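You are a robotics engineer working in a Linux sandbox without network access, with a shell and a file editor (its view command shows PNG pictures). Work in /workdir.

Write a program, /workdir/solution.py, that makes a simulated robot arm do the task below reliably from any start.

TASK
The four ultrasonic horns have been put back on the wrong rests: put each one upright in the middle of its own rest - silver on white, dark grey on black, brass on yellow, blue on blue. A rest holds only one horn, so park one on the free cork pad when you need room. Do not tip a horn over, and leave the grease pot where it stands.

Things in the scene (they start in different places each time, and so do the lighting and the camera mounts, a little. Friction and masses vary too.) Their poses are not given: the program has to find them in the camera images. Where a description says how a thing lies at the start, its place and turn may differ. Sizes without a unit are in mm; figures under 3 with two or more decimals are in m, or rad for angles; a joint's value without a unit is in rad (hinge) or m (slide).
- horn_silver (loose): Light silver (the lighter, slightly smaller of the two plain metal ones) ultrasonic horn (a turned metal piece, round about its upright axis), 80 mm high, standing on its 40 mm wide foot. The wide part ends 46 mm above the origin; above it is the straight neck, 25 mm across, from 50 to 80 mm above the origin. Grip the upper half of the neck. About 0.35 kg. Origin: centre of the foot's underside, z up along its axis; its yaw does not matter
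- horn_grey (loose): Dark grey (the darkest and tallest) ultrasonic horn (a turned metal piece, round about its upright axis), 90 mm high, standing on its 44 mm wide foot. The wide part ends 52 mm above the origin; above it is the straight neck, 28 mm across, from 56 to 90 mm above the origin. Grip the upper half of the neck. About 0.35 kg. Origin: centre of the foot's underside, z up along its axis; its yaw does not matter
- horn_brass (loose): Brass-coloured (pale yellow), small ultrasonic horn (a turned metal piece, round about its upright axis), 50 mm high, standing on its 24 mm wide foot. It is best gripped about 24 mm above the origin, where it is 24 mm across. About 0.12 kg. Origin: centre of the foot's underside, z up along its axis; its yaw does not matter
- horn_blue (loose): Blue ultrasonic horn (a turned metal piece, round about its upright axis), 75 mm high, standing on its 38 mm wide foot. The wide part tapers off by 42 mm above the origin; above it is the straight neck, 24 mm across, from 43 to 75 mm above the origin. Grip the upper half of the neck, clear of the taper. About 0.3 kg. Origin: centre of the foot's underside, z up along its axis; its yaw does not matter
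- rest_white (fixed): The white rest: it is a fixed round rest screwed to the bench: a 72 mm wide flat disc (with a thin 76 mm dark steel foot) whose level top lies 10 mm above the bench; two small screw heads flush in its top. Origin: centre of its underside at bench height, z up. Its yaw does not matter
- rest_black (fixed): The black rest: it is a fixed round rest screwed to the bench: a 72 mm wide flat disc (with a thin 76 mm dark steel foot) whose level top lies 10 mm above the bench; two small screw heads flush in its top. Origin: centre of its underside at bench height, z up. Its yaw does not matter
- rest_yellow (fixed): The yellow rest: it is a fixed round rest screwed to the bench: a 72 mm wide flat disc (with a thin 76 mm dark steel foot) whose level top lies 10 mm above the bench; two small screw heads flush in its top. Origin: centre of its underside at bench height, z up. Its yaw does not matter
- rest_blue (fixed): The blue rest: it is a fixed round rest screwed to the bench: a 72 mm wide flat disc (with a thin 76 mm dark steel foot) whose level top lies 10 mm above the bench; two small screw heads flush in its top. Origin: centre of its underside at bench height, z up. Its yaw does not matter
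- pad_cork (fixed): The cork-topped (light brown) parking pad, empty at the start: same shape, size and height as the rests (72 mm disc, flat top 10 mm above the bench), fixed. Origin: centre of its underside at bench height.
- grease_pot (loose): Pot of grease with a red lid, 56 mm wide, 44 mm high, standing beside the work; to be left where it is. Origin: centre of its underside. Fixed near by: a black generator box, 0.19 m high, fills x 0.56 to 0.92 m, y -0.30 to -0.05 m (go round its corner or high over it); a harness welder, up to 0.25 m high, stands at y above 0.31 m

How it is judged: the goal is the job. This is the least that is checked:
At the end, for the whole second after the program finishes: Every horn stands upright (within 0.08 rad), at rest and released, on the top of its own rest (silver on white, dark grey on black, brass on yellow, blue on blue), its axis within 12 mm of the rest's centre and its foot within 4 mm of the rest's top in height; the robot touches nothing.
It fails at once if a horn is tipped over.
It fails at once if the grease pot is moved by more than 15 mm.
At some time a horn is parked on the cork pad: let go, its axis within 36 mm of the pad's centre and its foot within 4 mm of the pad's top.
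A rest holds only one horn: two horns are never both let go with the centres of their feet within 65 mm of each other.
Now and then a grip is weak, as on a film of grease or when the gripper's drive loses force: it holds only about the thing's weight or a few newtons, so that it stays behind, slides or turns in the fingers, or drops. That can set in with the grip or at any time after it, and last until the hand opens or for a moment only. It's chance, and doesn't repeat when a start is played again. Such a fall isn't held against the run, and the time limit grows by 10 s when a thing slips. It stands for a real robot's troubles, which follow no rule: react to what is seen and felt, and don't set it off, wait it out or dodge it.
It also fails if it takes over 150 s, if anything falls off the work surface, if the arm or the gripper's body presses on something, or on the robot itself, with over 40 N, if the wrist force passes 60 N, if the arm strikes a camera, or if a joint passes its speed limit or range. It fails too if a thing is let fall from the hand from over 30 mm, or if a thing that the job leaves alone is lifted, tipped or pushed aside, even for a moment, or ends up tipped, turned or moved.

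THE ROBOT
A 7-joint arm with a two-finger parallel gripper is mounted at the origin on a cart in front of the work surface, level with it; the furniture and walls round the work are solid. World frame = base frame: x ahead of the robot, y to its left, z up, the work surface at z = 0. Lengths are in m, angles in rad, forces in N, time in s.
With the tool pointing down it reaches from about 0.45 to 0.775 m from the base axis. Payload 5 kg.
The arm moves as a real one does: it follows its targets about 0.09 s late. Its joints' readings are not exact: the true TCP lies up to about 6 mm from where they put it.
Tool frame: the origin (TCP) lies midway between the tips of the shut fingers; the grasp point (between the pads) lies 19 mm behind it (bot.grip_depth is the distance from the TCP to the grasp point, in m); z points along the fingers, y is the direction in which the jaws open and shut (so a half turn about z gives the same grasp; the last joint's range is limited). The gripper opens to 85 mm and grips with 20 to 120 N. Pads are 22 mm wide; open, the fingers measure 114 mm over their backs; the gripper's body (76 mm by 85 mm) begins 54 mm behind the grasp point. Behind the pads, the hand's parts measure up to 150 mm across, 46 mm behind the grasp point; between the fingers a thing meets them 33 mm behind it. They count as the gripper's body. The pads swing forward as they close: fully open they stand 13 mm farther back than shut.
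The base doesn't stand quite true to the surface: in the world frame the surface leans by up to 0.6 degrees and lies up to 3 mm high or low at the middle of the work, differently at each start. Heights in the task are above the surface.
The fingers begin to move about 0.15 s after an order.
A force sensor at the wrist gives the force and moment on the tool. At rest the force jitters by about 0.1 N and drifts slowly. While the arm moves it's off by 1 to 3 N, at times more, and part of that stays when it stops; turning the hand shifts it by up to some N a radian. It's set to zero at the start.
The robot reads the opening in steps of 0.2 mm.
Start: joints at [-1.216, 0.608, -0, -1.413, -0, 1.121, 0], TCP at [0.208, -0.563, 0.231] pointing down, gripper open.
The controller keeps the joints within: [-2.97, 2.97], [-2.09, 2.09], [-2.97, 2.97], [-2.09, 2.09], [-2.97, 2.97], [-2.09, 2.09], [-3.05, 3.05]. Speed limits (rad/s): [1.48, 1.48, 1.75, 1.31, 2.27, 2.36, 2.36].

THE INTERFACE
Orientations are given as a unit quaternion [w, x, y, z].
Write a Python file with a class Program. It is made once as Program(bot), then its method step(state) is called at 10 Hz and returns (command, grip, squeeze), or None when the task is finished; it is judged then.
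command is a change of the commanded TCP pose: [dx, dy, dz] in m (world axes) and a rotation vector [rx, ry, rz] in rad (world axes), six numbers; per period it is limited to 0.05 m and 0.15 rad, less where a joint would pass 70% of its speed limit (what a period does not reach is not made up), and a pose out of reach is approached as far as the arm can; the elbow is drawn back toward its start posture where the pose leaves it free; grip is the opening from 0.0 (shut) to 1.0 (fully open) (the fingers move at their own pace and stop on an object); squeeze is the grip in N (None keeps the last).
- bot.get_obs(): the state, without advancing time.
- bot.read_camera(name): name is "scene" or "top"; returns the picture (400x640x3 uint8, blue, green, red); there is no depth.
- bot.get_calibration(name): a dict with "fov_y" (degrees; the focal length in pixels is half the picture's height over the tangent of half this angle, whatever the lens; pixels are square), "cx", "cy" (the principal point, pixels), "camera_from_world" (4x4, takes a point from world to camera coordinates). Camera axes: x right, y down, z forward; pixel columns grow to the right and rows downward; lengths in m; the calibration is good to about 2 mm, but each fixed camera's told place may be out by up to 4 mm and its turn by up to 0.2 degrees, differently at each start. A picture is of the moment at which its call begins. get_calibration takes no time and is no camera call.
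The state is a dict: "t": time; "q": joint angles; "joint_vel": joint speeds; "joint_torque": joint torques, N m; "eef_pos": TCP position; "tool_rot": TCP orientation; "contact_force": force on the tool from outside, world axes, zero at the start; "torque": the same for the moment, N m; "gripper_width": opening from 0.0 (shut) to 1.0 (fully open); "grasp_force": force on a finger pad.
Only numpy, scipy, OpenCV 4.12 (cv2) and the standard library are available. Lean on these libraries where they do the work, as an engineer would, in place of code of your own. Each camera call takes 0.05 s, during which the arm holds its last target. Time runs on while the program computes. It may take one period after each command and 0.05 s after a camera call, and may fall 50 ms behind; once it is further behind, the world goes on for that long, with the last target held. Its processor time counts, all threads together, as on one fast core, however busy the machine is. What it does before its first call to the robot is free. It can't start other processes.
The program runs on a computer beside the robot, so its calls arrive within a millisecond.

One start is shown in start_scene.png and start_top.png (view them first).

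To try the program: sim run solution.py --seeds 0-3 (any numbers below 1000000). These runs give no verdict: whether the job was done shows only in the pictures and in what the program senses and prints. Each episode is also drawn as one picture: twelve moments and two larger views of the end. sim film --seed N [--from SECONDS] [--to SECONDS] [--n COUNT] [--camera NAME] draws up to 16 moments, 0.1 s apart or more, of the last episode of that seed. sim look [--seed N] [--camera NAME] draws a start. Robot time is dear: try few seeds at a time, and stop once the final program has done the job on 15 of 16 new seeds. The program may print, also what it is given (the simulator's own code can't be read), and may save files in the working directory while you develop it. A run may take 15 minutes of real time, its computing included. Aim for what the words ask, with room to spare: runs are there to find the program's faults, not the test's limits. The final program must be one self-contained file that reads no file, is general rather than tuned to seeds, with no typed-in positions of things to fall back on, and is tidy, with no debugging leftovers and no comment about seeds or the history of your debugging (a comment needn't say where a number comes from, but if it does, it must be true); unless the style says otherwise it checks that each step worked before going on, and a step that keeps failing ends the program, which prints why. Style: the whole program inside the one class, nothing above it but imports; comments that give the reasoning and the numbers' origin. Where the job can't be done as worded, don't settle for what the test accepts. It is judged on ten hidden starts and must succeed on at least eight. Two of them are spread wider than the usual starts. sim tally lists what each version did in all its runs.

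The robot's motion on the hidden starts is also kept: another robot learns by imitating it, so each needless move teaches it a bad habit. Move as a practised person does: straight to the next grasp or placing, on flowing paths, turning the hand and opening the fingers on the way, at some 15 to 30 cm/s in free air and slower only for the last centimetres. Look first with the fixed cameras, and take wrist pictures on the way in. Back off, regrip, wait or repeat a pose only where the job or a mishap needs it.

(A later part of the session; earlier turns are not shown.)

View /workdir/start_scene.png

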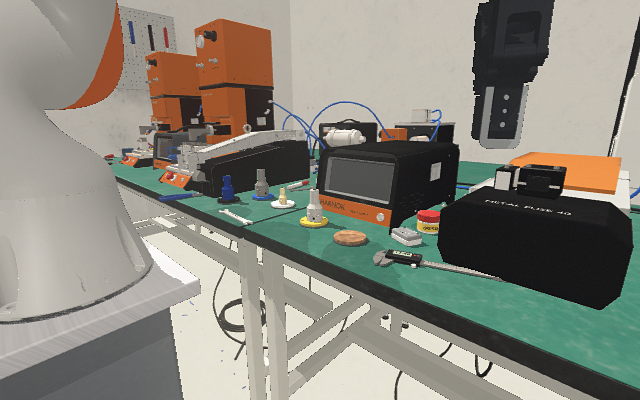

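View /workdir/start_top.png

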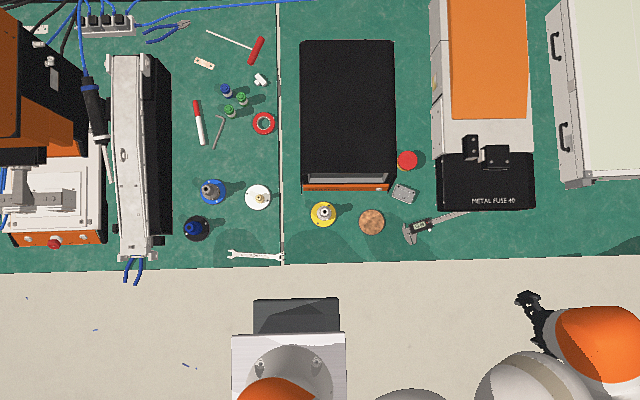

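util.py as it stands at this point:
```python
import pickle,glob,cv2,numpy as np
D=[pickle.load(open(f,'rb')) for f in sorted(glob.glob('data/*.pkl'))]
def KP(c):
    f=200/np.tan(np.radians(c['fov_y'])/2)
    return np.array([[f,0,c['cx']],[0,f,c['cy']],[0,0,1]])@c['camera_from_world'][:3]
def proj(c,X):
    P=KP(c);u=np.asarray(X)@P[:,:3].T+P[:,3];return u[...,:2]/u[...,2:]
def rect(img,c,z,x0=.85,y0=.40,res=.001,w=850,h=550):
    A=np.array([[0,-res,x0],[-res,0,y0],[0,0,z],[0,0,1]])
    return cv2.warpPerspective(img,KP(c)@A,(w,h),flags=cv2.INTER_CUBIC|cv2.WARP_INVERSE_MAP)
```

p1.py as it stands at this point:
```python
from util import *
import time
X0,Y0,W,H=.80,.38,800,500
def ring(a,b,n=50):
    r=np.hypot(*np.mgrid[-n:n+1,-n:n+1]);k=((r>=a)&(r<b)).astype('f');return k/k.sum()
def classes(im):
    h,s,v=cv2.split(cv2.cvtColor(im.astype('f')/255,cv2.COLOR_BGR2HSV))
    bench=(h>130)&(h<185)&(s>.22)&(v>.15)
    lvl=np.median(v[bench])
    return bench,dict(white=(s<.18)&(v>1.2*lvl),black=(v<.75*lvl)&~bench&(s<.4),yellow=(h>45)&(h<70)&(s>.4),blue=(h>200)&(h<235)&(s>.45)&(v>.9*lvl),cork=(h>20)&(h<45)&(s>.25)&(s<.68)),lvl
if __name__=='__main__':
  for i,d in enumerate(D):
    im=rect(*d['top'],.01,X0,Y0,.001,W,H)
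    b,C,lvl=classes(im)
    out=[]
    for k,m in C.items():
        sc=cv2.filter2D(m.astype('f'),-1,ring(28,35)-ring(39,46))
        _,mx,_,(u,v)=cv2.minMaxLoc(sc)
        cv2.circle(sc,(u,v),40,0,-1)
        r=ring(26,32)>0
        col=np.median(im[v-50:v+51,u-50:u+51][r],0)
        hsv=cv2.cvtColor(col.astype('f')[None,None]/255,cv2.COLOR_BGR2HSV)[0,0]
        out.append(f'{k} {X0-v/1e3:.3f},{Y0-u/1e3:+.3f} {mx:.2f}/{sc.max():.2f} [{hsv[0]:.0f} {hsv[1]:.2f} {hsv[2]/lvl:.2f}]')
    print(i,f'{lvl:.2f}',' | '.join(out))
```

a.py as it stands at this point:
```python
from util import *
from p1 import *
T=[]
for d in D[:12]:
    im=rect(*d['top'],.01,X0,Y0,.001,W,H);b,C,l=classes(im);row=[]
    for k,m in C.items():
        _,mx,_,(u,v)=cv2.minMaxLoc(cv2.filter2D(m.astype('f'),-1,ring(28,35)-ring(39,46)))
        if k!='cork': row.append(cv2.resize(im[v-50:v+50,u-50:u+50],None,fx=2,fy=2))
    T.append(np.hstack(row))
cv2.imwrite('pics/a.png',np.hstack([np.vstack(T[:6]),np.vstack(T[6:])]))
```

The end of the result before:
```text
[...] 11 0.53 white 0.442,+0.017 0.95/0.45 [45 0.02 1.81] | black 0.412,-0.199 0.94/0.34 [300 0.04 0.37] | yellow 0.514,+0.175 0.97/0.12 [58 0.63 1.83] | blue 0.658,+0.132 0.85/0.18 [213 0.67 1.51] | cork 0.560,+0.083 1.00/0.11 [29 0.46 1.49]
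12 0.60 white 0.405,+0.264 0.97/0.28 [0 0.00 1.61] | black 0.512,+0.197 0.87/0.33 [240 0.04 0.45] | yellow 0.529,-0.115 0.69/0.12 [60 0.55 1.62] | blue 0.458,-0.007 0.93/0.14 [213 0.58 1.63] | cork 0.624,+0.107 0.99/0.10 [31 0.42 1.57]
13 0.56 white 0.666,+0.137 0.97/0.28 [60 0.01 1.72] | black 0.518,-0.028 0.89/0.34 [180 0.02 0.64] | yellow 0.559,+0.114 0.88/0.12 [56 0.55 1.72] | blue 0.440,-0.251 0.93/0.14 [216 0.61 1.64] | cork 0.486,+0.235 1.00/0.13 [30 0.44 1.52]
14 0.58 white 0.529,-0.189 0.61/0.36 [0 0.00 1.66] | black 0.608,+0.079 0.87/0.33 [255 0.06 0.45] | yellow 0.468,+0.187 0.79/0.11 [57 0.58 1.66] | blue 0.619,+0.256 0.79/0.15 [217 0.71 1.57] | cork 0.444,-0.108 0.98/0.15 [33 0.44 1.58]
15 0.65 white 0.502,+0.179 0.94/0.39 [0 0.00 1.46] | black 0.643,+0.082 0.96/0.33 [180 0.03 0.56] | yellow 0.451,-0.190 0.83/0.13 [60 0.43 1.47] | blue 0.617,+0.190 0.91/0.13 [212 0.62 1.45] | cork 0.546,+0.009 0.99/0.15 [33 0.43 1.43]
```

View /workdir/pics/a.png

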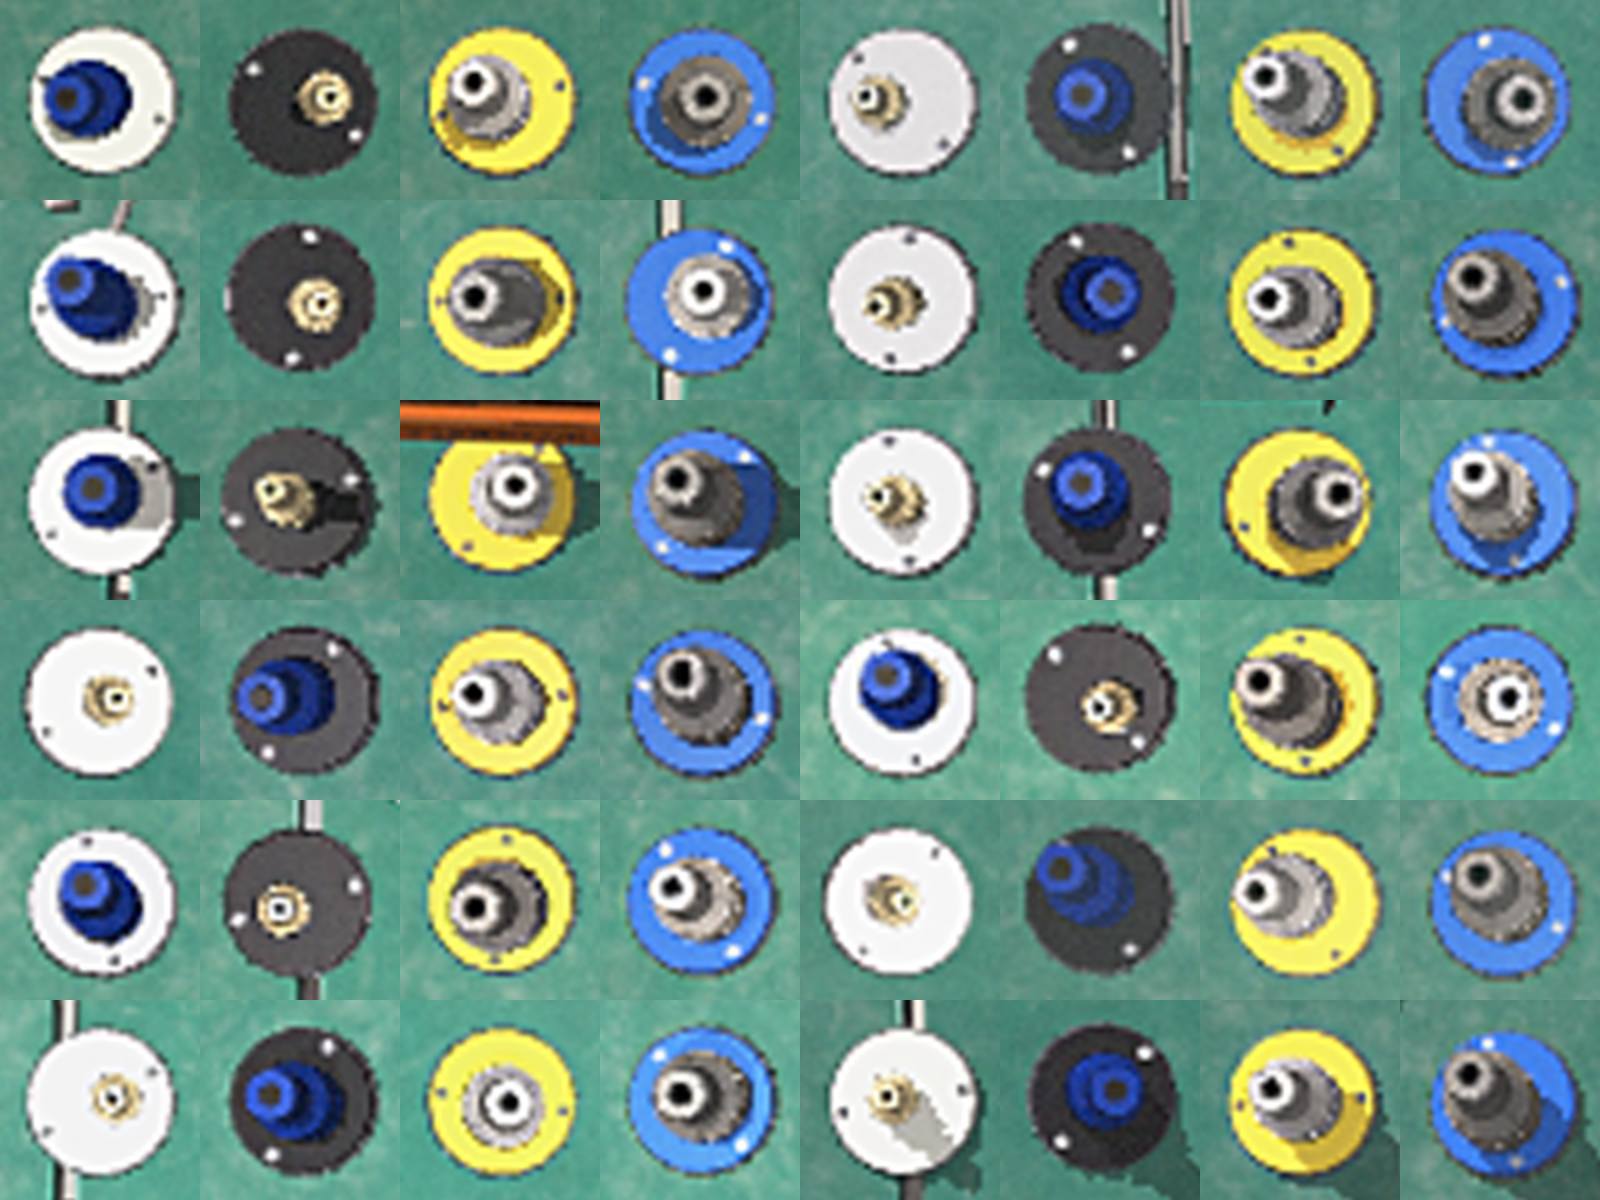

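```bash
cd /workdir; cat > p2.py <<'E'
from util import *
from p1 import *
from scipy.optimize import linear_sum_assignment
# foot r, shoulder z, neck z, neck r, height, bore r
S=dict(silver=(20,44,50,12.5,80,5.5),grey=(22,50,56,14,90,6),brass=(12,25,28,7,50,2.7),blue=(19,38,43,12,75,5.5))
PAL=dict(silver=[(120,120,120),(190,190,190),(120,120,120),(240,240,240),(25,25,25)],
grey=[(70,70,70),(115,118,122),(75,75,75),(165,168,170),(25,25,25)],
brass=[(80,130,150),(140,200,220),(90,140,160),(190,235,245),(60,70,70)],
blue=[(100,30,10),(130,45,20),(100,30,10),(190,80,45),(70,70,70)])
N=56
def regions(name,xy,cam):
    R,zs,zn,r,h,b=S[name]
    lab=np.zeros((2*N+1,2*N+1),np.uint8)
    def disc(z,rad,k):
        g=z/1000/(cam[2]-.01-z/1000)
        off=-(np.array(xy)-cam[:2])[::-1]*g*1000
        cv2.circle(lab,tuple(np.round((N+off)*16).astype(int)),int(round(rad*(1+g)*16)),k,-1,cv2.LINE_8,4)
    for z in np.linspace(0,zs,12): disc(z,R,1)
    for z in np.linspace(0,1,4): disc(zs+(zn-zs)*z,R+(r-R)*z,2)
    for z in np.linspace(zn,h,10): disc(z,r,3)
    disc(h,r,4);disc(h,b,5)
    return lab
def fit(im,B,name,uv,cam,rad=16):
    u,v=uv;M=N+rad
    I=im[v-M:v+M+1,u-M:u+M+1].astype('f');Bg=B[v-M:v+M+1,u-M:u+M+1].astype('f')
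    lab=regions(name,(X0-v/1e3,Y0-u/1e3),cam)
    al=np.clip((I*Bg).sum(2)/(Bg*Bg).sum(2),.6,1.05)[...,None]
    db=np.minimum(np.linalg.norm(I-al*Bg,axis=2)+40*(1-al[...,0]),110)
    sc=0
    for k,c in enumerate(PAL[name]):
        dk=np.minimum(np.linalg.norm(I-np.float32(c),axis=2),110)
        m=(lab==k+1).astype('f')
        sc=sc+cv2.matchTemplate((db-dk).astype('f'),m,cv2.TM_CCORR)*(1,1,1,1,2)[k]
    _,mx,_,(a,b)=cv2.minMaxLoc(sc)
    p=I[b:b+2*N+1,a:a+2*N+1]
    return mx,(u+a-rad,v+b-rad),lab,[np.median(p[lab==k+1],0) if (lab==k+1).any() else np.full(3,np.nan) for k in range(5)]
T=[];cols={n:[] for n in S}
for i,d in enumerate(D):
    im=rect(*d['top'],.01,X0,Y0,.001,W,H);b,C,l=classes(im);cam=np.linalg.inv(d['top'][1]['camera_from_world'])[:3,3]
    B=np.zeros_like(im);B[:]=np.median(im[b],0);U={}
    for k,m in C.items():
        _,mx,_,(u,v)=cv2.minMaxLoc(cv2.filter2D(m.astype('f'),-1,ring(28,35)-ring(39,46)))
        col=np.median(im[v-50:v+51,u-50:u+51][(ring(26,33)>0)&m[v-50:v+51,u-50:u+51]],0)
        cv2.circle(B,(u,v),37,col.tolist(),-1)
        if k!='cork':U[k]=(u,v)
    F=[[fit(im,B,n,U[k],cam) for k in U] for n in S]
    sc=np.array([[f[0] for f in r] for r in F]);r,c=linear_sum_assignment(-sc)
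    c2=c.copy();c2[[0,1]]=c[[1,0]]
    print(i,c,(sc[r,c]/1000).round(0),'swap loss',((sc[r,c].sum()-sc[r,c2].sum())/1000).round(),[int(np.hypot(*np.subtract(F[a][b][1],list(U.values())[b]))) for a,b in zip(r,c)])
    row=[]
    for a,b in zip(r,c):
        _,(u,v),lab,cl=F[a][b];cols[list(S)[a]].append(cl)
        p=cv2.resize(im[v-N:v+N+1,u-N:u+N+1],None,fx=2,fy=2);L=cv2.resize(lab,None,fx=2,fy=2,interpolation=0)
        for m in (L>0,L>3): cv2.drawContours(p,cv2.findContours(m.astype('uint8'),0,1)[0],-1,(0,0,255),1)
        row.append(p[25:-25,15:-15])
    T.append(np.hstack(row))
cv2.imwrite('pics/a.png',np.hstack([np.vstack(T[:8]),np.vstack(T[8:])]))
for n in S: print(n,np.nanmedian(cols[n],0).astype(int).tolist(),np.nanstd(cols[n],0)[:,1].round())
E
python3 p2.py
```

View /workdir/pics/a.png

```text
0 [2 3 1 0] [45. 90. 21. 85.] swap loss 126.0 [4, 2, 11, 3]
1 [3 2 1 0] [67. 81. 25. 94.] swap loss 87.0 [5, 2, 6, 2]
2 [2 3 1 0] [42. 85.  1. 65.] swap loss 95.0 [5, 3, 4, 4]
3 [2 3 0 1] [54. 95. -8. 44.] swap loss 127.0 [3, 4, 2, 2]
4 [3 2 1 0] [68. 55. 15. 79.] swap loss 107.0 [4, 3, 8, 5]
5 [2 3 0 1] [63. 75. -6. 48.] swap loss 102.0 [4, 5, 8, 3]
6 [2 3 0 1] [45. 73. -8. 11.] swap loss 90.0 [4, 2, 9, 2]
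7 [2 3 0 1] [39. 95. -3. 35.] swap loss 100.0 [5, 3, 2, 3]
8 [3 2 0 1] [52. 72. -1. 33.] swap loss 73.0 [1, 5, 1, 7]
9 [3 2 1 0] [66. 78.  8. 67.] swap loss 111.0 [3, 3, 8, 4]
10 [2 3 0 1] [67. 86. -4. 23.] swap loss 149.0 [3, 3, 4, 5]
11 [2 3 0 1] [ 42. 108.  -9.  41.] swap loss 109.0 [1, 4, 4, 5]
12 [2 3 0 1] [48. 64. -3. 48.] swap loss 90.0 [5, 4, 4, 4]
13 [3 2 0 1] [53. 77. -2. 13.] swap loss 103.0 [5, 2, 2, 6]
14 [3 2 0 1] [92. 76. -9. 55.] swap loss 142.0 [4, 0, 7, 3]
15 [3 2 1 0] [69. 30. 11. 63.] swap loss 111.0 [3, 3, 8, 2]
silver [[107, 120, 112], [164, 169, 177], [89, 92, 94], [196, 202, 207], [92, 93, 96]] [31. 15. 17.  6. 12.]
grey [[86, 87, 91], [116, 120, 123], [68, 70, 72], [147, 152, 155], [61, 63, 65]] [31. 10. 15. 17. 13.]
brass [[109, 123, 135], [138, 183, 204], [81, 103, 116], [190, 221, 227], [88, 105, 108]] [34. 16. 24.  9. 23.]
blue [[81, 42, 32], [118, 49, 27], [71, 33, 20], [193, 94, 66], [74, 70, 71]] [21. 10. 13. 13. 12.]
```

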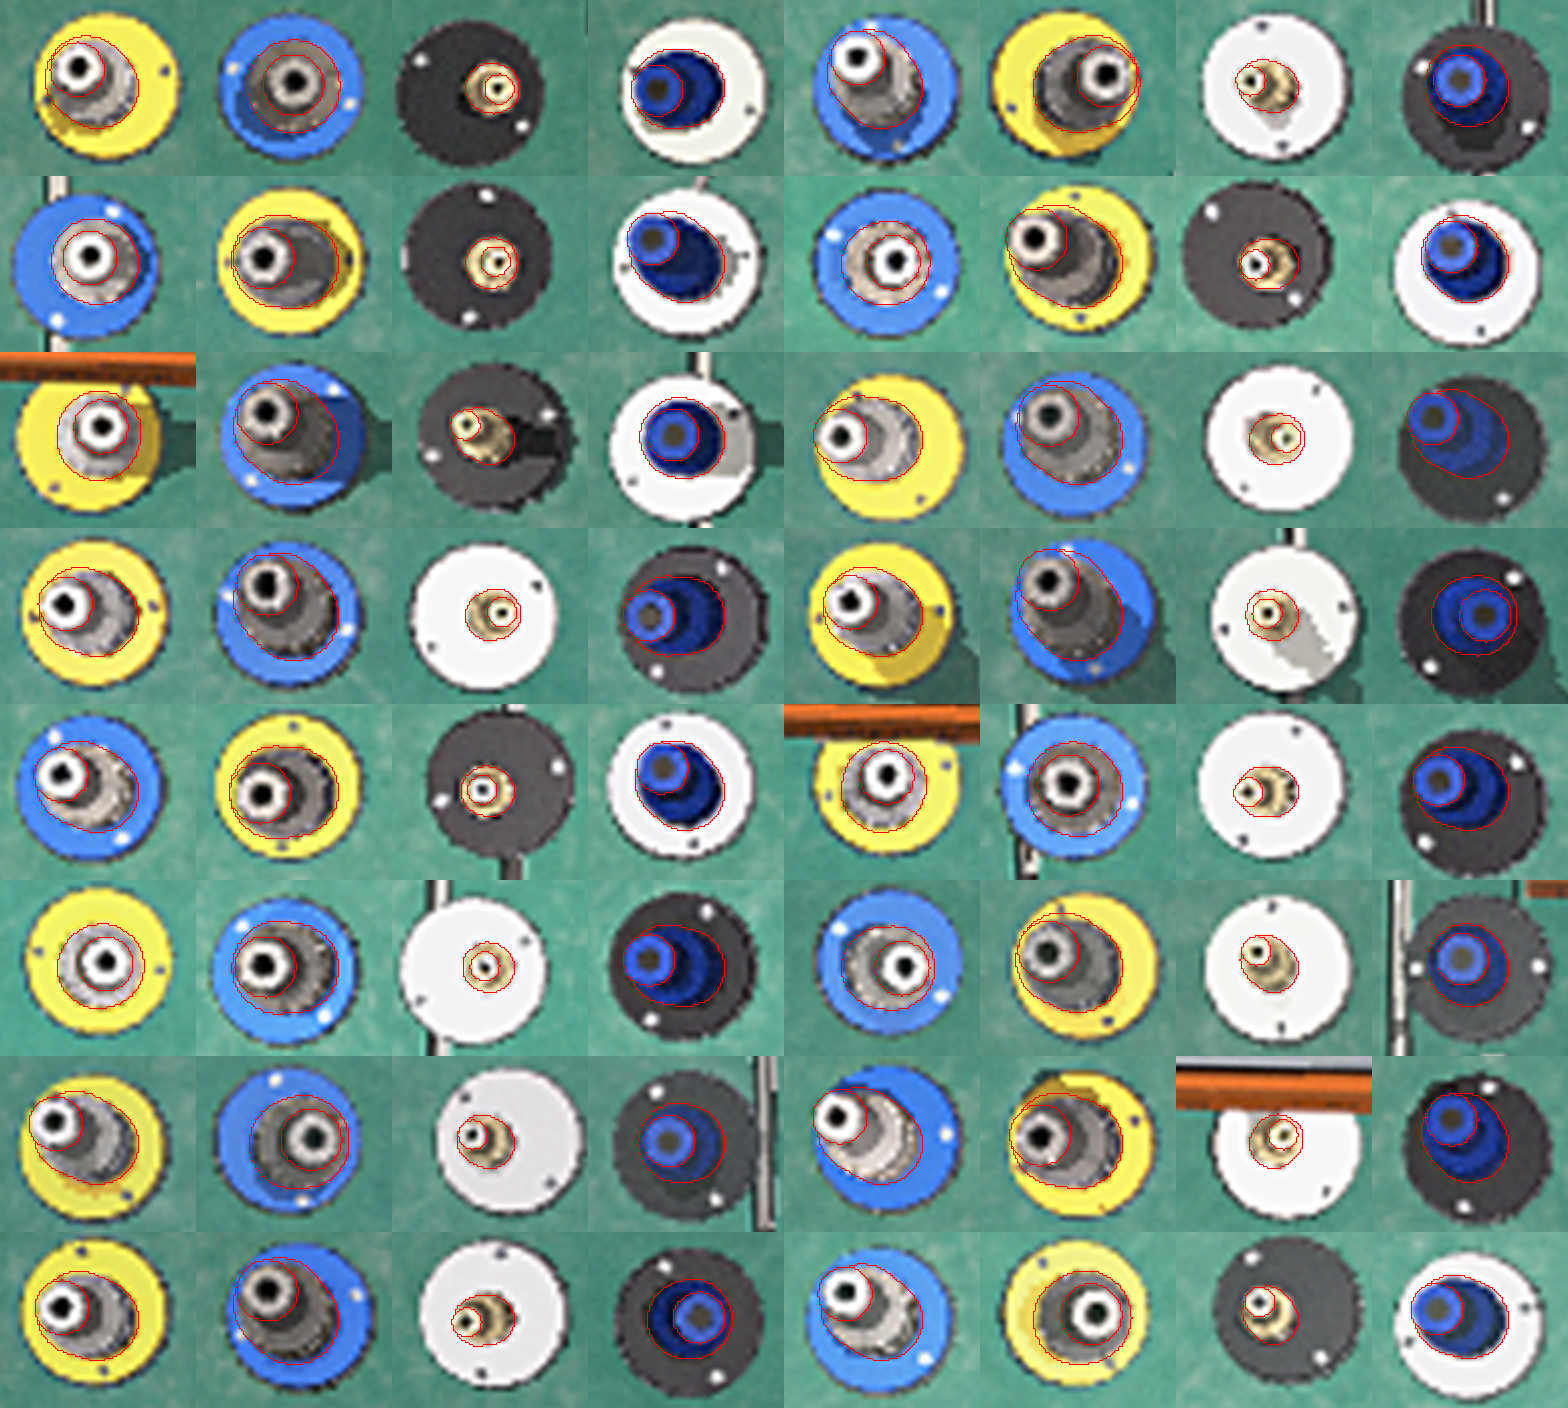

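```bash
cd /workdir; cat > solution.py <<'E'
import itertools
from types import SimpleNamespace

import cv2
import numpy as np
from scipy.interpolate import BSpline
from scipy.optimize import linear_sum_assignment
from scipy.spatial.transform import Rotation


class Program:
    DT = 0.1
    HORNS = {
        "silver": SimpleNamespace(
            rest="white", foot=0.020, shoulder=0.046, neck_from=0.050, neck=0.0125, height=0.080,
            bore=0.0055, pinch=0.069, width=0.025,
            paint=[(110, 112, 114), (164, 169, 177), (90, 92, 94), (235, 238, 240), (25, 25, 25)]),
        "grey": SimpleNamespace(
            rest="black", foot=0.022, shoulder=0.052, neck_from=0.056, neck=0.014, height=0.090,
            bore=0.006, pinch=0.076, width=0.028,
            paint=[(70, 72, 74), (116, 120, 123), (68, 70, 72), (165, 170, 173), (25, 25, 25)]),
        "brass": SimpleNamespace(
            rest="yellow", foot=0.012, shoulder=0.026, neck_from=0.028, neck=0.007, height=0.050,
            bore=0.0027, pinch=0.021, width=0.024,
            paint=[(80, 115, 130), (138, 190, 212), (75, 103, 116), (200, 235, 242), (40, 45, 45)]),
        "blue": SimpleNamespace(
            rest="blue", foot=0.019, shoulder=0.038, neck_from=0.043, neck=0.012, height=0.075,
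            bore=0.0055, pinch=0.062, width=0.024,
            paint=[(80, 35, 20), (118, 49, 27), (71, 33, 20), (193, 94, 66), (74, 70, 71)]),
    }
    DISC_TOP = 0.010
    MAP_X, MAP_Y, MAP_SIZE = 0.84, 0.46, (940, 600)
    BOXES = np.array([[0.555, 0.92, -0.305, -0.045, 0.19],
                      [0.30, 1.00, 0.31, 0.90, 0.25],
                      [0.46, 1.00, -0.80, -0.41, 0.17]])
    CLUTTER_TOP = 0.045
    PINCH = 0.011
    FULL_OPEN = 0.085
    GAP = 0.032
    SQUEEZE = 30.0
    SHOULDER_Z, UPPER_ARM, FOREARM, HAND = 0.36, 0.42, 0.40, 0.299
    SPEED, ACCEL, TURN = 0.26, 0.8, 1.2
    CARRY = 0.034
    MARGIN = 0.014

    def __init__(self, bot):
        self.bot = bot
        cal = bot.get_calibration("top")
        f = 200 / np.tan(np.radians(cal["fov_y"]) / 2)
        world_to_cam = np.array(cal["camera_from_world"])
        self.eye = np.linalg.inv(world_to_cam)[:3, 3]
        map_to_world = np.array([[0, -1e-3, self.MAP_X], [-1e-3, 0, self.MAP_Y],
                                 [0, 0, self.DISC_TOP], [0, 0, 1]])
        lens = np.array([[f, 0, cal["cx"]], [0, f, cal["cy"]], [0, 0, 1]])
        self.map_to_picture = lens @ world_to_cam[:3] @ map_to_world
        self.discs, self.disc_paint, self.horns = {}, {}, {}
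        self.offset = np.zeros(2)
        self.opening = self.FULL_OPEN
        self.script = self.job()

    def step(self, state):
        self.state = state
        try:
            return next(self.script, None)
        except RuntimeError as why:
            print("Stopped:", why)
            return None

    # ------------------------------------------------------------------ seeing

    def look(self):
        return cv2.warpPerspective(self.bot.read_camera("top"), self.map_to_picture, self.MAP_SIZE,
                                   flags=cv2.INTER_CUBIC | cv2.WARP_INVERSE_MAP)

    def to_map(self, xy):
        xy = np.asarray(xy)
        u = np.clip(np.rint((self.MAP_Y - xy[..., 1]) * 1e3), 0, self.MAP_SIZE[0] - 1).astype(int)
        v = np.clip(np.rint((self.MAP_X - xy[..., 0]) * 1e3), 0, self.MAP_SIZE[1] - 1).astype(int)
        return u, v

    def from_map(self, u, v):
        return np.array([self.MAP_X - v * 1e-3, self.MAP_Y - u * 1e-3])

    @staticmethod
    def ring(inner, outer):
        radius = np.hypot(*np.mgrid[-48:49, -48:49])
        kernel = np.float32((radius >= inner) & (radius < outer))
        return kernel / kernel.sum()

    def survey(self):
        view = self.look()
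        hue, sat, val = cv2.split(cv2.cvtColor(np.float32(view) / 255, cv2.COLOR_BGR2HSV))
        bench = (hue > 130) & (hue < 185) & (sat > 0.2) & (val > 0.15)
        val /= np.median(val[bench])
        self.bench_paint = np.median(view[bench][::20], axis=0)
        colours = {
            "white": (sat < 0.18) & (val > 1.15),
            "black": (sat < 0.4) & (val < 0.8) & ~bench,
            "yellow": (hue > 48) & (hue < 72) & (sat > 0.3),
            "blue": (hue > 200) & (hue < 235) & (sat > 0.4) & (val > 0.7),
            "cork": (hue > 18) & (hue < 50) & (sat > 0.22) & (sat < 0.68),
        }
        clutter = np.uint8(~bench)
        for name, mask in colours.items():
            fit = cv2.filter2D(np.float32(mask), -1, self.ring(28, 36) - self.ring(38, 46))
            fit[:60], fit[-60:], fit[:, :60], fit[:, -60:] = 0, 0, 0, 0
            _, score, _, (u, v) = cv2.minMaxLoc(fit)
            if score < 0.4:
                raise RuntimeError(f"the {name} disc is not to be seen")
            near = np.s_[v - 48:v + 49, u - 48:u + 49]
            self.disc_paint[name] = np.median(view[near][mask[near] & (self.ring(24, 34) > 0)], axis=0)
            self.discs[name] = self.from_map(u, v)
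            cv2.circle(clutter, (u, v), 42, 0, -1)
        clutter = cv2.morphologyEx(clutter, cv2.MORPH_OPEN,
                                   cv2.getStructuringElement(cv2.MORPH_ELLIPSE, (29, 29)))
        self.clutter_distance = 1e-3 * (cv2.distanceTransform(1 - clutter, cv2.DIST_L2, 5)
                                        - cv2.distanceTransform(clutter, cv2.DIST_L2, 5))

        names = list(self.HORNS)
        rests = [horn.rest for horn in self.HORNS.values()]
        fits = [[self.match(view, name, self.discs[rest], 0.018) for rest in rests] for name in names]
        scores = np.array([[score for _, score in row] for row in fits])
        for i, j in zip(*linear_sum_assignment(scores, maximize=True)):
            if scores[i, j] < 0.3:
                raise RuntimeError(f"the {names[i]} horn is not to be seen")
            self.horns[names[i]] = fits[i][j][0]
        return scores

    def disc_under(self, xy):
        return next((name for name, centre in self.discs.items()
                     if np.linalg.norm(xy - centre) < 0.038), None)

    def standing(self, xy):
        return np.append(xy, self.DISC_TOP if self.disc_under(xy) else 0.0)

    def draw_horn(self, name, xy, half):
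        horn, foot = self.HORNS[name], self.standing(xy)
        picture = np.empty((2 * half + 1, 2 * half + 1, 3), np.uint8)
        picture[:] = self.disc_paint.get(self.disc_under(xy), self.bench_paint)
        mask = np.zeros(picture.shape[:2], np.uint8)
        levels = [(0, horn.foot), (horn.shoulder, horn.foot), (horn.neck_from, horn.neck),
                  (horn.height, horn.neck)]
        slices = [(z, r, paint) for low, high, paint in zip(levels, levels[1:], horn.paint)
                  for z, r in np.linspace(low, high, 10)]
        slices += [(horn.height, horn.neck, horn.paint[3]), (horn.height, horn.bore, horn.paint[4])]
        for z, radius, paint in slices:
            scale = (self.eye[2] - self.DISC_TOP) / (self.eye[2] - foot[2] - z)
            shift = (self.eye[:2] - xy)[::-1] * (scale - 1) * 1e3
            centre = tuple(np.rint((half + shift) * 16).astype(int))
            cv2.circle(picture, centre, round(radius * scale * 16e3), paint, -1, shift=4)
            cv2.circle(mask, centre, round((radius * scale + 0.002) * 16e3), 1, -1, shift=4)
        return cv2.GaussianBlur(picture, (0, 0), 1.3), mask

    def match(self, view, name, xy, reach):
        half = 52
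        picture, mask = self.draw_horn(name, xy, half)
        u, v = self.to_map(xy)
        span = round(reach * 1e3)
        patch = cv2.getRectSubPix(view, (2 * (half + span) + 1,) * 2, (float(u), float(v)))
        shape = np.nan_to_num(cv2.matchTemplate(patch, picture, cv2.TM_CCOEFF_NORMED, mask=mask),
                              posinf=0, neginf=0)
        weight = np.float32(mask) / mask.sum()
        mean = cv2.filter2D(np.float32(patch), -1, weight)[half:-half, half:-half]
        tint = np.linalg.norm(mean - picture[mask > 0].mean(axis=0), axis=2)
        _, score, _, (du, dv) = cv2.minMaxLoc(shape - tint / 255)
        return self.from_map(u + du - span, v + dv - span), score

    # ---------------------------------------------------------------- planning

    @staticmethod
    def axes(pose):
        """Tool x, y, z of poses (..., 5) = pinch point, yaw, tilt."""
        cy, sy = np.cos(pose[..., 3]), np.sin(pose[..., 3])
        ct, st = np.cos(pose[..., 4]), np.sin(pose[..., 4])
        return (np.stack([cy * ct, sy * ct, st], -1), np.stack([sy, -cy, 0 * cy], -1),
                np.stack([cy * st, sy * st, -ct], -1))

    def wrist(self, pose):
        """The wrist's centre, from the shoulder."""
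        return pose[..., :3] - (self.HAND - self.PINCH) * self.axes(pose)[2] - [0, 0, self.SHOULDER_Z]

    def arm_angles(self, pose):
        """Base, shoulder and elbow angle with the elbow straight above the line to the wrist."""
        w = self.wrist(pose)
        a, b, d = self.UPPER_ARM, self.FOREARM, np.linalg.norm(w, axis=-1)
        elbow = np.arccos(np.clip((d * d - a * a - b * b) / (2 * a * b), -1, 1))
        shoulder = np.arccos(w[..., 2] / d) - np.arctan2(b * np.sin(elbow), a + b * np.cos(elbow))
        return np.stack([np.arctan2(w[..., 1], w[..., 0]), shoulder, elbow], -1)

    def clearance(self, points, radius, horns):
        """Room round level discs (centres ..., 3) to the machines, the clutter and the named horns."""
        x, y, z = points[..., 0] + self.offset[0], points[..., 1] + self.offset[1], points[..., 2]
        u, v = self.to_map(np.stack([x, y], -1))
        room = np.maximum(self.clutter_distance[v, u] - radius, z - self.CLUTTER_TOP)
        for x0, x1, y0, y1, top in self.BOXES:
            dx, dy = np.maximum(x0 - x, x - x1), np.maximum(y0 - y, y - y1)
            aside = np.hypot(dx.clip(0), dy.clip(0)) + np.maximum(dx, dy).clip(None, 0)
            room = np.minimum(room, np.maximum(aside - radius, z - top))
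        for name in horns:
            horn, foot = self.HORNS[name], self.standing(self.horns[name])
            aside = np.hypot(x - foot[0], y - foot[1]) - radius
            room = np.minimum(room, np.maximum(aside - horn.foot, z - foot[2] - horn.shoulder))
            room = np.minimum(room, np.maximum(aside - horn.neck, z - foot[2] - horn.height))
        return room

    def crowding(self, pose, opening, horns, held=None):
        """How far (m) each pose falls short of the room wanted round hand, load and joints."""
        finger = opening / 2 + 0.007
        parts = [(0, side * y, back, r) for side in (-1, 1) for y, back, r in
                 [(finger, -0.011, 0.009), (finger + 0.006, 0.02, 0.013), (0.058, 0.048, 0.018)]]
        parts += [(sx * 0.028, sy * 0.032, back, 0.011)
                  for sx in (-1, 1) for sy in (-1, 1) for back in (0.060, 0.11)]
        parts += [(0, 0, 0.075, 0.038), (0, 0, 0.15, 0.048), (0, 0, 0.22, 0.068)]
        parts = np.array(parts)
        ax, ay, az = self.axes(pose)
        points = pose[..., None, :3] + parts[:, :3] @ np.stack([ax, ay, -az], -2)
        short = self.MARGIN - self.clearance(points, parts[:, 3], horns).min(-1)
        if held:
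            horn = self.HORNS[held]
            foot = pose[..., :3] - [0, 0, horn.pinch + 0.008]
            short = np.maximum(short, 0.02 - self.clearance(foot, horn.foot, horns))
        w = self.wrist(pose)
        distance = np.linalg.norm(w, axis=-1)
        twist = np.abs(pose[..., 3] - np.arctan2(w[..., 1], w[..., 0]))
        return (short.clip(0) + (0.425 - distance).clip(0) + (distance - 0.78).clip(0)
                + 0.1 * (twist - 2.7).clip(0))

    def choose_grip(self, name, target):
        horn = self.HORNS[name]
        others = [other for other in self.horns if other != name]
        yaws = np.radians(np.arange(-180, 181, 10))
        tilts = np.radians([0, 6, -6, 12, -12, 18, -18, 24, -24, 30, -30])
        ends, costs = [], []
        for xy in self.horns[name], target:
            pose = np.zeros((len(tilts), len(yaws), 5))
            pose[..., :3] = self.standing(xy) + [*-self.offset, horn.pinch]
            pose[..., 3], pose[..., 4] = yaws, tilts[:, None]
            column = pose + np.outer([0, 0.03, 0.06], [0, 0, 1, 0, 0])[:, None, None]
            ends.append(pose)
            costs.append((self.crowding(column, horn.width + self.GAP, others).max(0) / 0.003) ** 2)
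        cost = (costs[0][:, :, None] + costs[1][:, None, :] + 5 * np.abs(tilts)[:, None, None]
                + 0.5 * (yaws[:, None] - self.pose[3]) ** 2 + 0.5 * (yaws[:, None] - yaws) ** 2)
        t, a, b = np.unravel_index(cost.argmin(), cost.shape)
        return ends[0][t, a], ends[1][t, b]

    def plan(self, goal, rise, fall, held=None):
        start = self.pose
        horns = [name for name in self.horns if name != held]
        chord = goal - start
        length = np.linalg.norm(chord[:2])
        side = np.array([-chord[1], chord[0]]) / max(length, 1e-6)
        low = max(start[2] + rise, goal[2] + fall)
        bends = np.array([-0.36, -0.24, -0.12, 0, 0.12, 0.24, 0.36]) * min(max(length, 0.25), 0.5)
        lifts = [0, 0.03, 0.06, 0.09]
        up = np.array([0, 0, 1, 0, 0])

        def controls(first, second, lift, turn):
            out, back = start + rise * up, goal + fall * up
            via = [start + chord / 3, goal - chord / 3]
            for point, bend, share in zip(via, (first, second), (1 / 3, 2 / 3)):
                point[:2] += bend * side
                point[2] = max(out[2] + share * (back[2] - out[2]), min(low, 0.12)) + lift
                point[3:] = start[3:] + chord[3:] * np.clip(share + turn, 0, 1)
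            if rise:
                out[2] += lift
            back[2] += lift
            return [start, start + 0.75 * rise * up, out, *via, back, goal + 0.75 * fall * up, goal]

        def best(options):
            points = np.array([controls(*option) for option in options])
            paths = self.spline(36) @ points
            steps = np.linalg.norm(np.diff(paths[..., :3], axis=1), axis=-1)
            short = self.crowding(paths[:, 1:], self.opening if not held else 0.028, horns, held)
            cost = (steps * (1 + (short / 0.003) ** 2)).sum(1)
            if held:
                cost += 6 * (steps * (paths[:, 1:, 2] - low).clip(0)).sum(1)
            cost += [0.02 * abs(option[3]) for option in options]
            return options[cost.argmin()]

        pairs = [(a, b) for i, a in enumerate(bends) for j, b in enumerate(bends) if abs(i - j) < 3]
        first, second, lift, _ = best([(a, b, lift, 0) for a, b in pairs for lift in lifts])
        option = best([(first, second, lift, turn) for turn in (0, -0.33, 0.33, -0.67, 0.67)])
        return self.spline(240) @ np.array(controls(*option))

    @staticmethod
    def spline(count):
        knots = np.r_[0, 0, 0, np.linspace(0, 1, 6), 1, 1, 1]
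        return BSpline.design_matrix(np.linspace(0, 1, count), knots, 3).toarray()

    def pace(self, path, end_speed=0.0, slow=None):
        """Poses along the path, one for each period."""
        delta = np.diff(path, axis=0)
        ds = np.linalg.norm(delta * [1, 1, 1, 0.05, 0.05], axis=1) + 1e-9
        s = np.r_[0, np.cumsum(ds)]
        heading = delta[:, :3] / ds[:, None]
        curvature = np.linalg.norm(np.gradient(heading, axis=0), axis=1) / ds
        joints = np.abs(np.diff(self.arm_angles(path), axis=0)) / (0.58 * np.array([1.48, 1.48, 1.31]))
        twist = np.abs(np.diff(path[:, 3] - self.arm_angles(path)[:, 0]))
        turn = np.maximum(np.linalg.norm(delta[:, 3:], axis=1), twist)
        limit = np.minimum.reduce([np.full_like(ds, self.SPEED), np.sqrt(self.ACCEL / (curvature + 1e-9)),
                                   ds / (joints.max(1) + 1e-12), self.TURN * ds / (turn + 1e-12)])
        if slow:
            limit[s[-1] - s[1:] < slow[0]] = np.minimum(limit[s[-1] - s[1:] < slow[0]], slow[1])
        v2 = np.r_[0, limit[1:], end_speed] ** 2
        ramp = 2 * self.ACCEL * s
        v2 = np.minimum(np.minimum.accumulate(v2 - ramp) + ramp,
                        np.minimum.accumulate((v2 + ramp)[::-1])[::-1] - ramp)
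        v = np.sqrt(v2.clip(0))
        t = np.r_[0, np.cumsum(2 * ds / (v[1:] + v[:-1] + 1e-9))]
        ticks = np.linspace(0, t[-1], int(np.ceil(t[-1] / self.DT)) + 1)[1:]
        return np.stack([np.interp(ticks, t, column) for column in path.T], -1)

    # ------------------------------------------------------------------ moving

    def frame(self, pose):
        x, y, z = self.axes(pose)
        return pose[:3] + self.PINCH * z, Rotation.from_matrix(np.stack([x, y, z], -1))

    def measured(self):
        turn = Rotation.from_quat(self.state["tool_rot"], scalar_first=True)
        return np.array(self.state["eef_pos"]), turn

    def command(self, pose):
        (p0, r0), (p1, r1) = self.frame(self.pose), self.frame(pose)
        self.pose = np.array(pose)
        return np.r_[p1 - p0, (r1 * r0.inv()).as_rotvec()], self.opening / self.FULL_OPEN, self.SQUEEZE

    def width(self):
        return self.state["gripper_width"] * self.FULL_OPEN

    def force(self):
        return np.array(self.state["contact_force"])

    def transfer(self, name, disc):
        horn = self.HORNS[name]
        pick, place = self.choose_grip(name, self.discs[disc])
        self.opening = horn.width + self.GAP
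        rise = 0.04 if self.pose[2] < 0.15 else 0.0
        for pose in self.pace(self.plan(pick, rise, horn.height - horn.pinch + 0.035), slow=(0.015, 0.08)):
            yield self.command(pose)
        self.opening = 0.0
        for _ in range(8):
            yield self.command(self.pose)
        above = place + [0, 0, 0.008, 0, 0]
        for pose in self.pace(self.plan(above, self.CARRY, self.CARRY - 0.008, name), 0.02, (0.015, 0.05)):
            yield self.command(pose)
        base = self.force()[2]
        for _ in range(12):
            yield self.command(self.pose - [0, 0, 0.0015, 0, 0])
            if self.force()[2] - base > 5:
                break
        self.opening = horn.width + self.GAP
        for _ in range(5):
            yield self.command(self.pose)
        self.horns[name] = self.discs[disc].copy()

    def next_move(self):
        taken = {self.disc_under(xy) for xy in self.horns.values()}
        wrong = [name for name, xy in self.horns.items() if self.disc_under(xy) != self.HORNS[name].rest]
        for name in wrong:
            if self.HORNS[name].rest not in taken:
                return name, self.HORNS[name].rest
        if not wrong:
            return None

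        def detour(name):
            at, cork, home = self.horns[name], self.discs["cork"], self.discs[self.HORNS[name].rest]
            legs = np.linalg.norm([at - self.pose[:2], at - cork, cork - home, at - home], axis=1)
            return legs @ [1, 2, 2, -2]
        return min(wrong, key=detour), "cork"

    def job(self):
        tcp, turn = self.measured()
        x, _, z = turn.as_matrix().T
        self.pose = np.r_[tcp - self.PINCH * z, np.arctan2(x[1], x[0]), 0.0]
        self.survey()
        while move := self.next_move():
            yield from self.transfer(*move)
        goal = np.r_[0.35, -0.4, 0.25, self.pose[3], 0]
        for pose in self.pace(self.plan(goal, 0.05, 0)):
            yield self.command(pose)
        self.look()
E
cat > devtail.py <<'E'

import pickle as _pk, time as _tm, os as _os
_Base=Program
class Program(_Base):
    def __init__(s,bot):
        s.L=[];s.P=[];s.ev=[]
        s.fn='logs/r%03d.pkl'%len(_os.listdir('logs'))
        super().__init__(bot)
        print(s.fn)
    def look(s):
        v=super().look(); s.P.append((s.state['t'],'map',v)); return v
    def save(s):
        _pk.dump(dict(L=s.L,P=s.P,ev=s.ev,discs=s.discs,horns=s.horns,cal={n:s.bot.get_calibration(n) for n in('top','scene')}),open(s.fn,'wb'))
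    def step(s,st):
        t0=_tm.process_time()
        r=super().step(st)
        s.L.append(dict(st,pose=s.pose.copy(),tcp=s.frame(s.pose)[0],open=s.opening,cpu=_tm.process_time()-t0,cmd=None if r is None else r[0]))
        if r is None: s.save()
        elif len(s.L)%5==0: _pk.dump(dict(L=s.L,ev=s.ev),open(s.fn,'wb'))
        return r
E
mkdir -p logs; cat > off.py <<'E'
from util import *
import solution,time
class Bot:
    def __init__(s,d):s.d=d
    def get_calibration(s,n):return s.d[n][1]
    def read_camera(s,n):return s.d[n][0]
np.set_printoptions(precision=3,suppress=True,linewidth=200)
if __name__=='__main__':
  for i,d in enumerate(D):
    p=solution.Program(Bot(d));t=time.process_time();sc=p.survey();t=time.process_time()-t
    from scipy.optimize import linear_sum_assignment as l
    r,c=l(-sc);o=sc.copy();o[r,c]=-9
    print(i,c,sc[r,c],o.max(1),[int(1e3*np.linalg.norm(v-p.discs[p.disc_under(v)])) for v in p.horns.values()],round(t,2))
    p=solution.Program(Bot(d));st=dict(d['obs']);n=0;mx=0
    og=p.choose_grip
    def cg(*a):
        r=og(*a);print('   ',a[0],np.degrees([r[0][3],r[1][3],r[0][4]]).round(),end='');return r
    p.choose_grip=cg
    while True:
        t=time.process_time();r=p.step(st);t=time.process_time()-t
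        if n: mx=max(mx,t)
        n+=1
        if r is None:break
    print(' n',n,round(mx,3))
E
OMP_NUM_THREADS=1 python3 off.py
```

```text
0 [2 3 1 0] [0.576 0.468 0.77  0.84 ] [0.24  0.373 0.181 0.306] [3, 2, 9, 3] 0.63
    silver [-70. -70.   0.]    brass [-70. -70.   0.]    grey [-60. -60.   0.]    blue [-60. -60.   0.]    silver [-60. -60.   0.] n 375 0.03
1 [3 2 1 0] [0.581 0.71  0.738 0.841] [0.414 0.438 0.386 0.292] [6, 2, 8, 2] 0.65
    silver [-70. -70.   0.]    blue [-70. -70.   0.]    silver [-70. -70.   0.]    grey [-70. -70.   0.]    brass [-70. -70.   0.]    grey [-70. -60.   0.] n 408 0.029
2 [2 3 1 0] [0.452 0.675 0.718 0.816] [0.409 0.335 0.173 0.311] [4, 2, 1, 5] 0.6
    blue [-70. -70.   0.]    silver [  0. -70.  24.]    brass [40.  0. 18.]    grey [-30. -60.   0.]    blue [-60. -60.   0.] n 376 0.032
3 [2 3 0 1] [0.685 0.693 0.735 0.865] [0.391 0.355 0.268 0.074] [3, 3, 3, 2] 0.58
    brass [-60. -60.   0.]    silver [-60. -60.   0.]    brass [-60. -60.   0.]    blue [-60. -60.   0.]    grey [-60. -60.   0.]    blue [-60. -60.   0.] n 430 0.032
4 [3 2 1 0] [0.702 0.67  0.691 0.814] [0.439 0.411 0.244 0.112] [4, 5, 6, 3] 0.67
    brass [-80.   0.  12.]    grey [0. 0. 0.]    brass [  0. -60.  12.]    silver [-30.   0.  12.]    blue [0. 0. 0.]    silver [ 0.  0. 12.] n 460 0.033
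5 [2 3 0 1] [0.582 0.634 0.694 0.899] [0.467 0.143 0.195 0.091] [3, 4, 8, 2] 0.66
    grey [-70. -70.   0.]    blue [-70. -70.   0.]    grey [-70. -70.   0.]    brass [-70. -70.   0.]    silver [-50. -50.   0.]    brass [-50. -40.   0.] n 404 0.033
6 [2 3 0 1] [0.605 0.564 0.719 0.836] [0.337 0.336 0.237 0.191] [2, 4, 9, 1] 0.67
    brass [-80. -90.  -6.]    silver [-90. -90.   0.]    brass [-90. -90.  -6.]    blue [-90. -90.  -6.]    grey [-90. -90.   0.]    blue [-90. -90.  -6.] n 415 0.033
7 [2 3 0 1] [0.644 0.662 0.743 0.819] [0.372 0.408 0.196 0.189] [4, 3, 2, 1] 0.62
    blue [-70. -70.   0.]    grey [-70. -70.   0.]    blue [-70. -70.   0.]    silver [-70. -70.   0.]    brass [-50. -50.   0.]    silver [-50. -50.   0.] n 406 0.032
8 [3 2 0 1] [0.609 0.621 0.761 0.834] [0.34  0.396 0.264 0.14 ] [1, 4, 1, 5] 0.66
    silver [-70. -70.   0.]    blue [-70. -70.   0.]    grey [-10. -10.   0.]    brass [40. 20.  6.]    silver [30. 40.  0.] n 395 0.032
9 [3 2 1 0] [0.551 0.653 0.769 0.82 ] [0.354 0.415 0.325 0.18 ] [1, 3, 8, 4] 0.66
    silver [-70. -70.   0.]    blue [-70. -70.   0.]    silver [-70. -70.   0.]    grey [-70. -70.   0.]    brass [-60. -60.   0.]    grey [-60. -60.   0.] n 399 0.031
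10 [2 3 0 1] [0.599 0.614 0.669 0.722] [0.439 0.202 0.211 0.002] [4, 2, 3, 5] 0.63
    brass [-70. -70.   0.]    silver [-80. -80.  -6.]    brass [-80. -80. -12.]    blue [-80. -80.   0.]    grey [-80. -80.   0.]    blue [-80. -80.   0.] n 437 0.032
11 [2 3 0 1] [0.646 0.649 0.65  0.723] [0.362 0.397 0.268 0.244] [0, 3, 5, 3] 0.63
    blue [-70. -70.   0.]    grey [-70. -70.   0.]    blue [-70. -70.   0.]    silver [-70. -70.   0.]    brass [-70. -70.   0.]    silver [-70. -70.   0.] n 396 0.029
12 [2 3 0 1] [0.534 0.57  0.805 0.876] [0.356 0.139 0.196 0.042] [5, 2, 3, 5] 0.59
    silver [ 0.  0. 24.]    brass [120.   0.  24.]    silver [40. 90.  6.]    blue [90. 90.  0.]    grey [90. 90.  0.]    blue [90. 90.  0.] n 433 0.03
13 [3 2 0 1] [0.52  0.7   0.841 0.828] [0.385 0.295 0.318 0.179] [3, 2, 2, 4] 0.59
    silver [-70. -70.   0.]    blue [-50. -50.   6.]    grey [-50. -50.  12.]    brass [-50. -50.   0.]    silver [-50. -50.   0.] n 355 0.029
14 [3 2 0 1] [0.512 0.621 0.497 0.801] [0.369 0.075 0.174 0.049] [4, 1, 7, 4] 0.59
    brass [ 0. 50. 18.]    silver [60.  0. 24.]    blue [30. 70.  6.]    grey [70. 70.  0.]    brass [70. 70.  0.] n 370 0.029
15 [3 2 1 0] [0.639 0.542 0.812 0.73 ] [0.4   0.328 0.235 0.095] [2, 3, 8, 2] 0.59
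    grey [-70. -70.   0.]    brass [-70. -70.   0.]    grey [-70. -70.   0.]    silver [-70. -70.   0.]    blue [-70. -70.   0.]    silver [-70. -70.   0.] n 402 0.03
```

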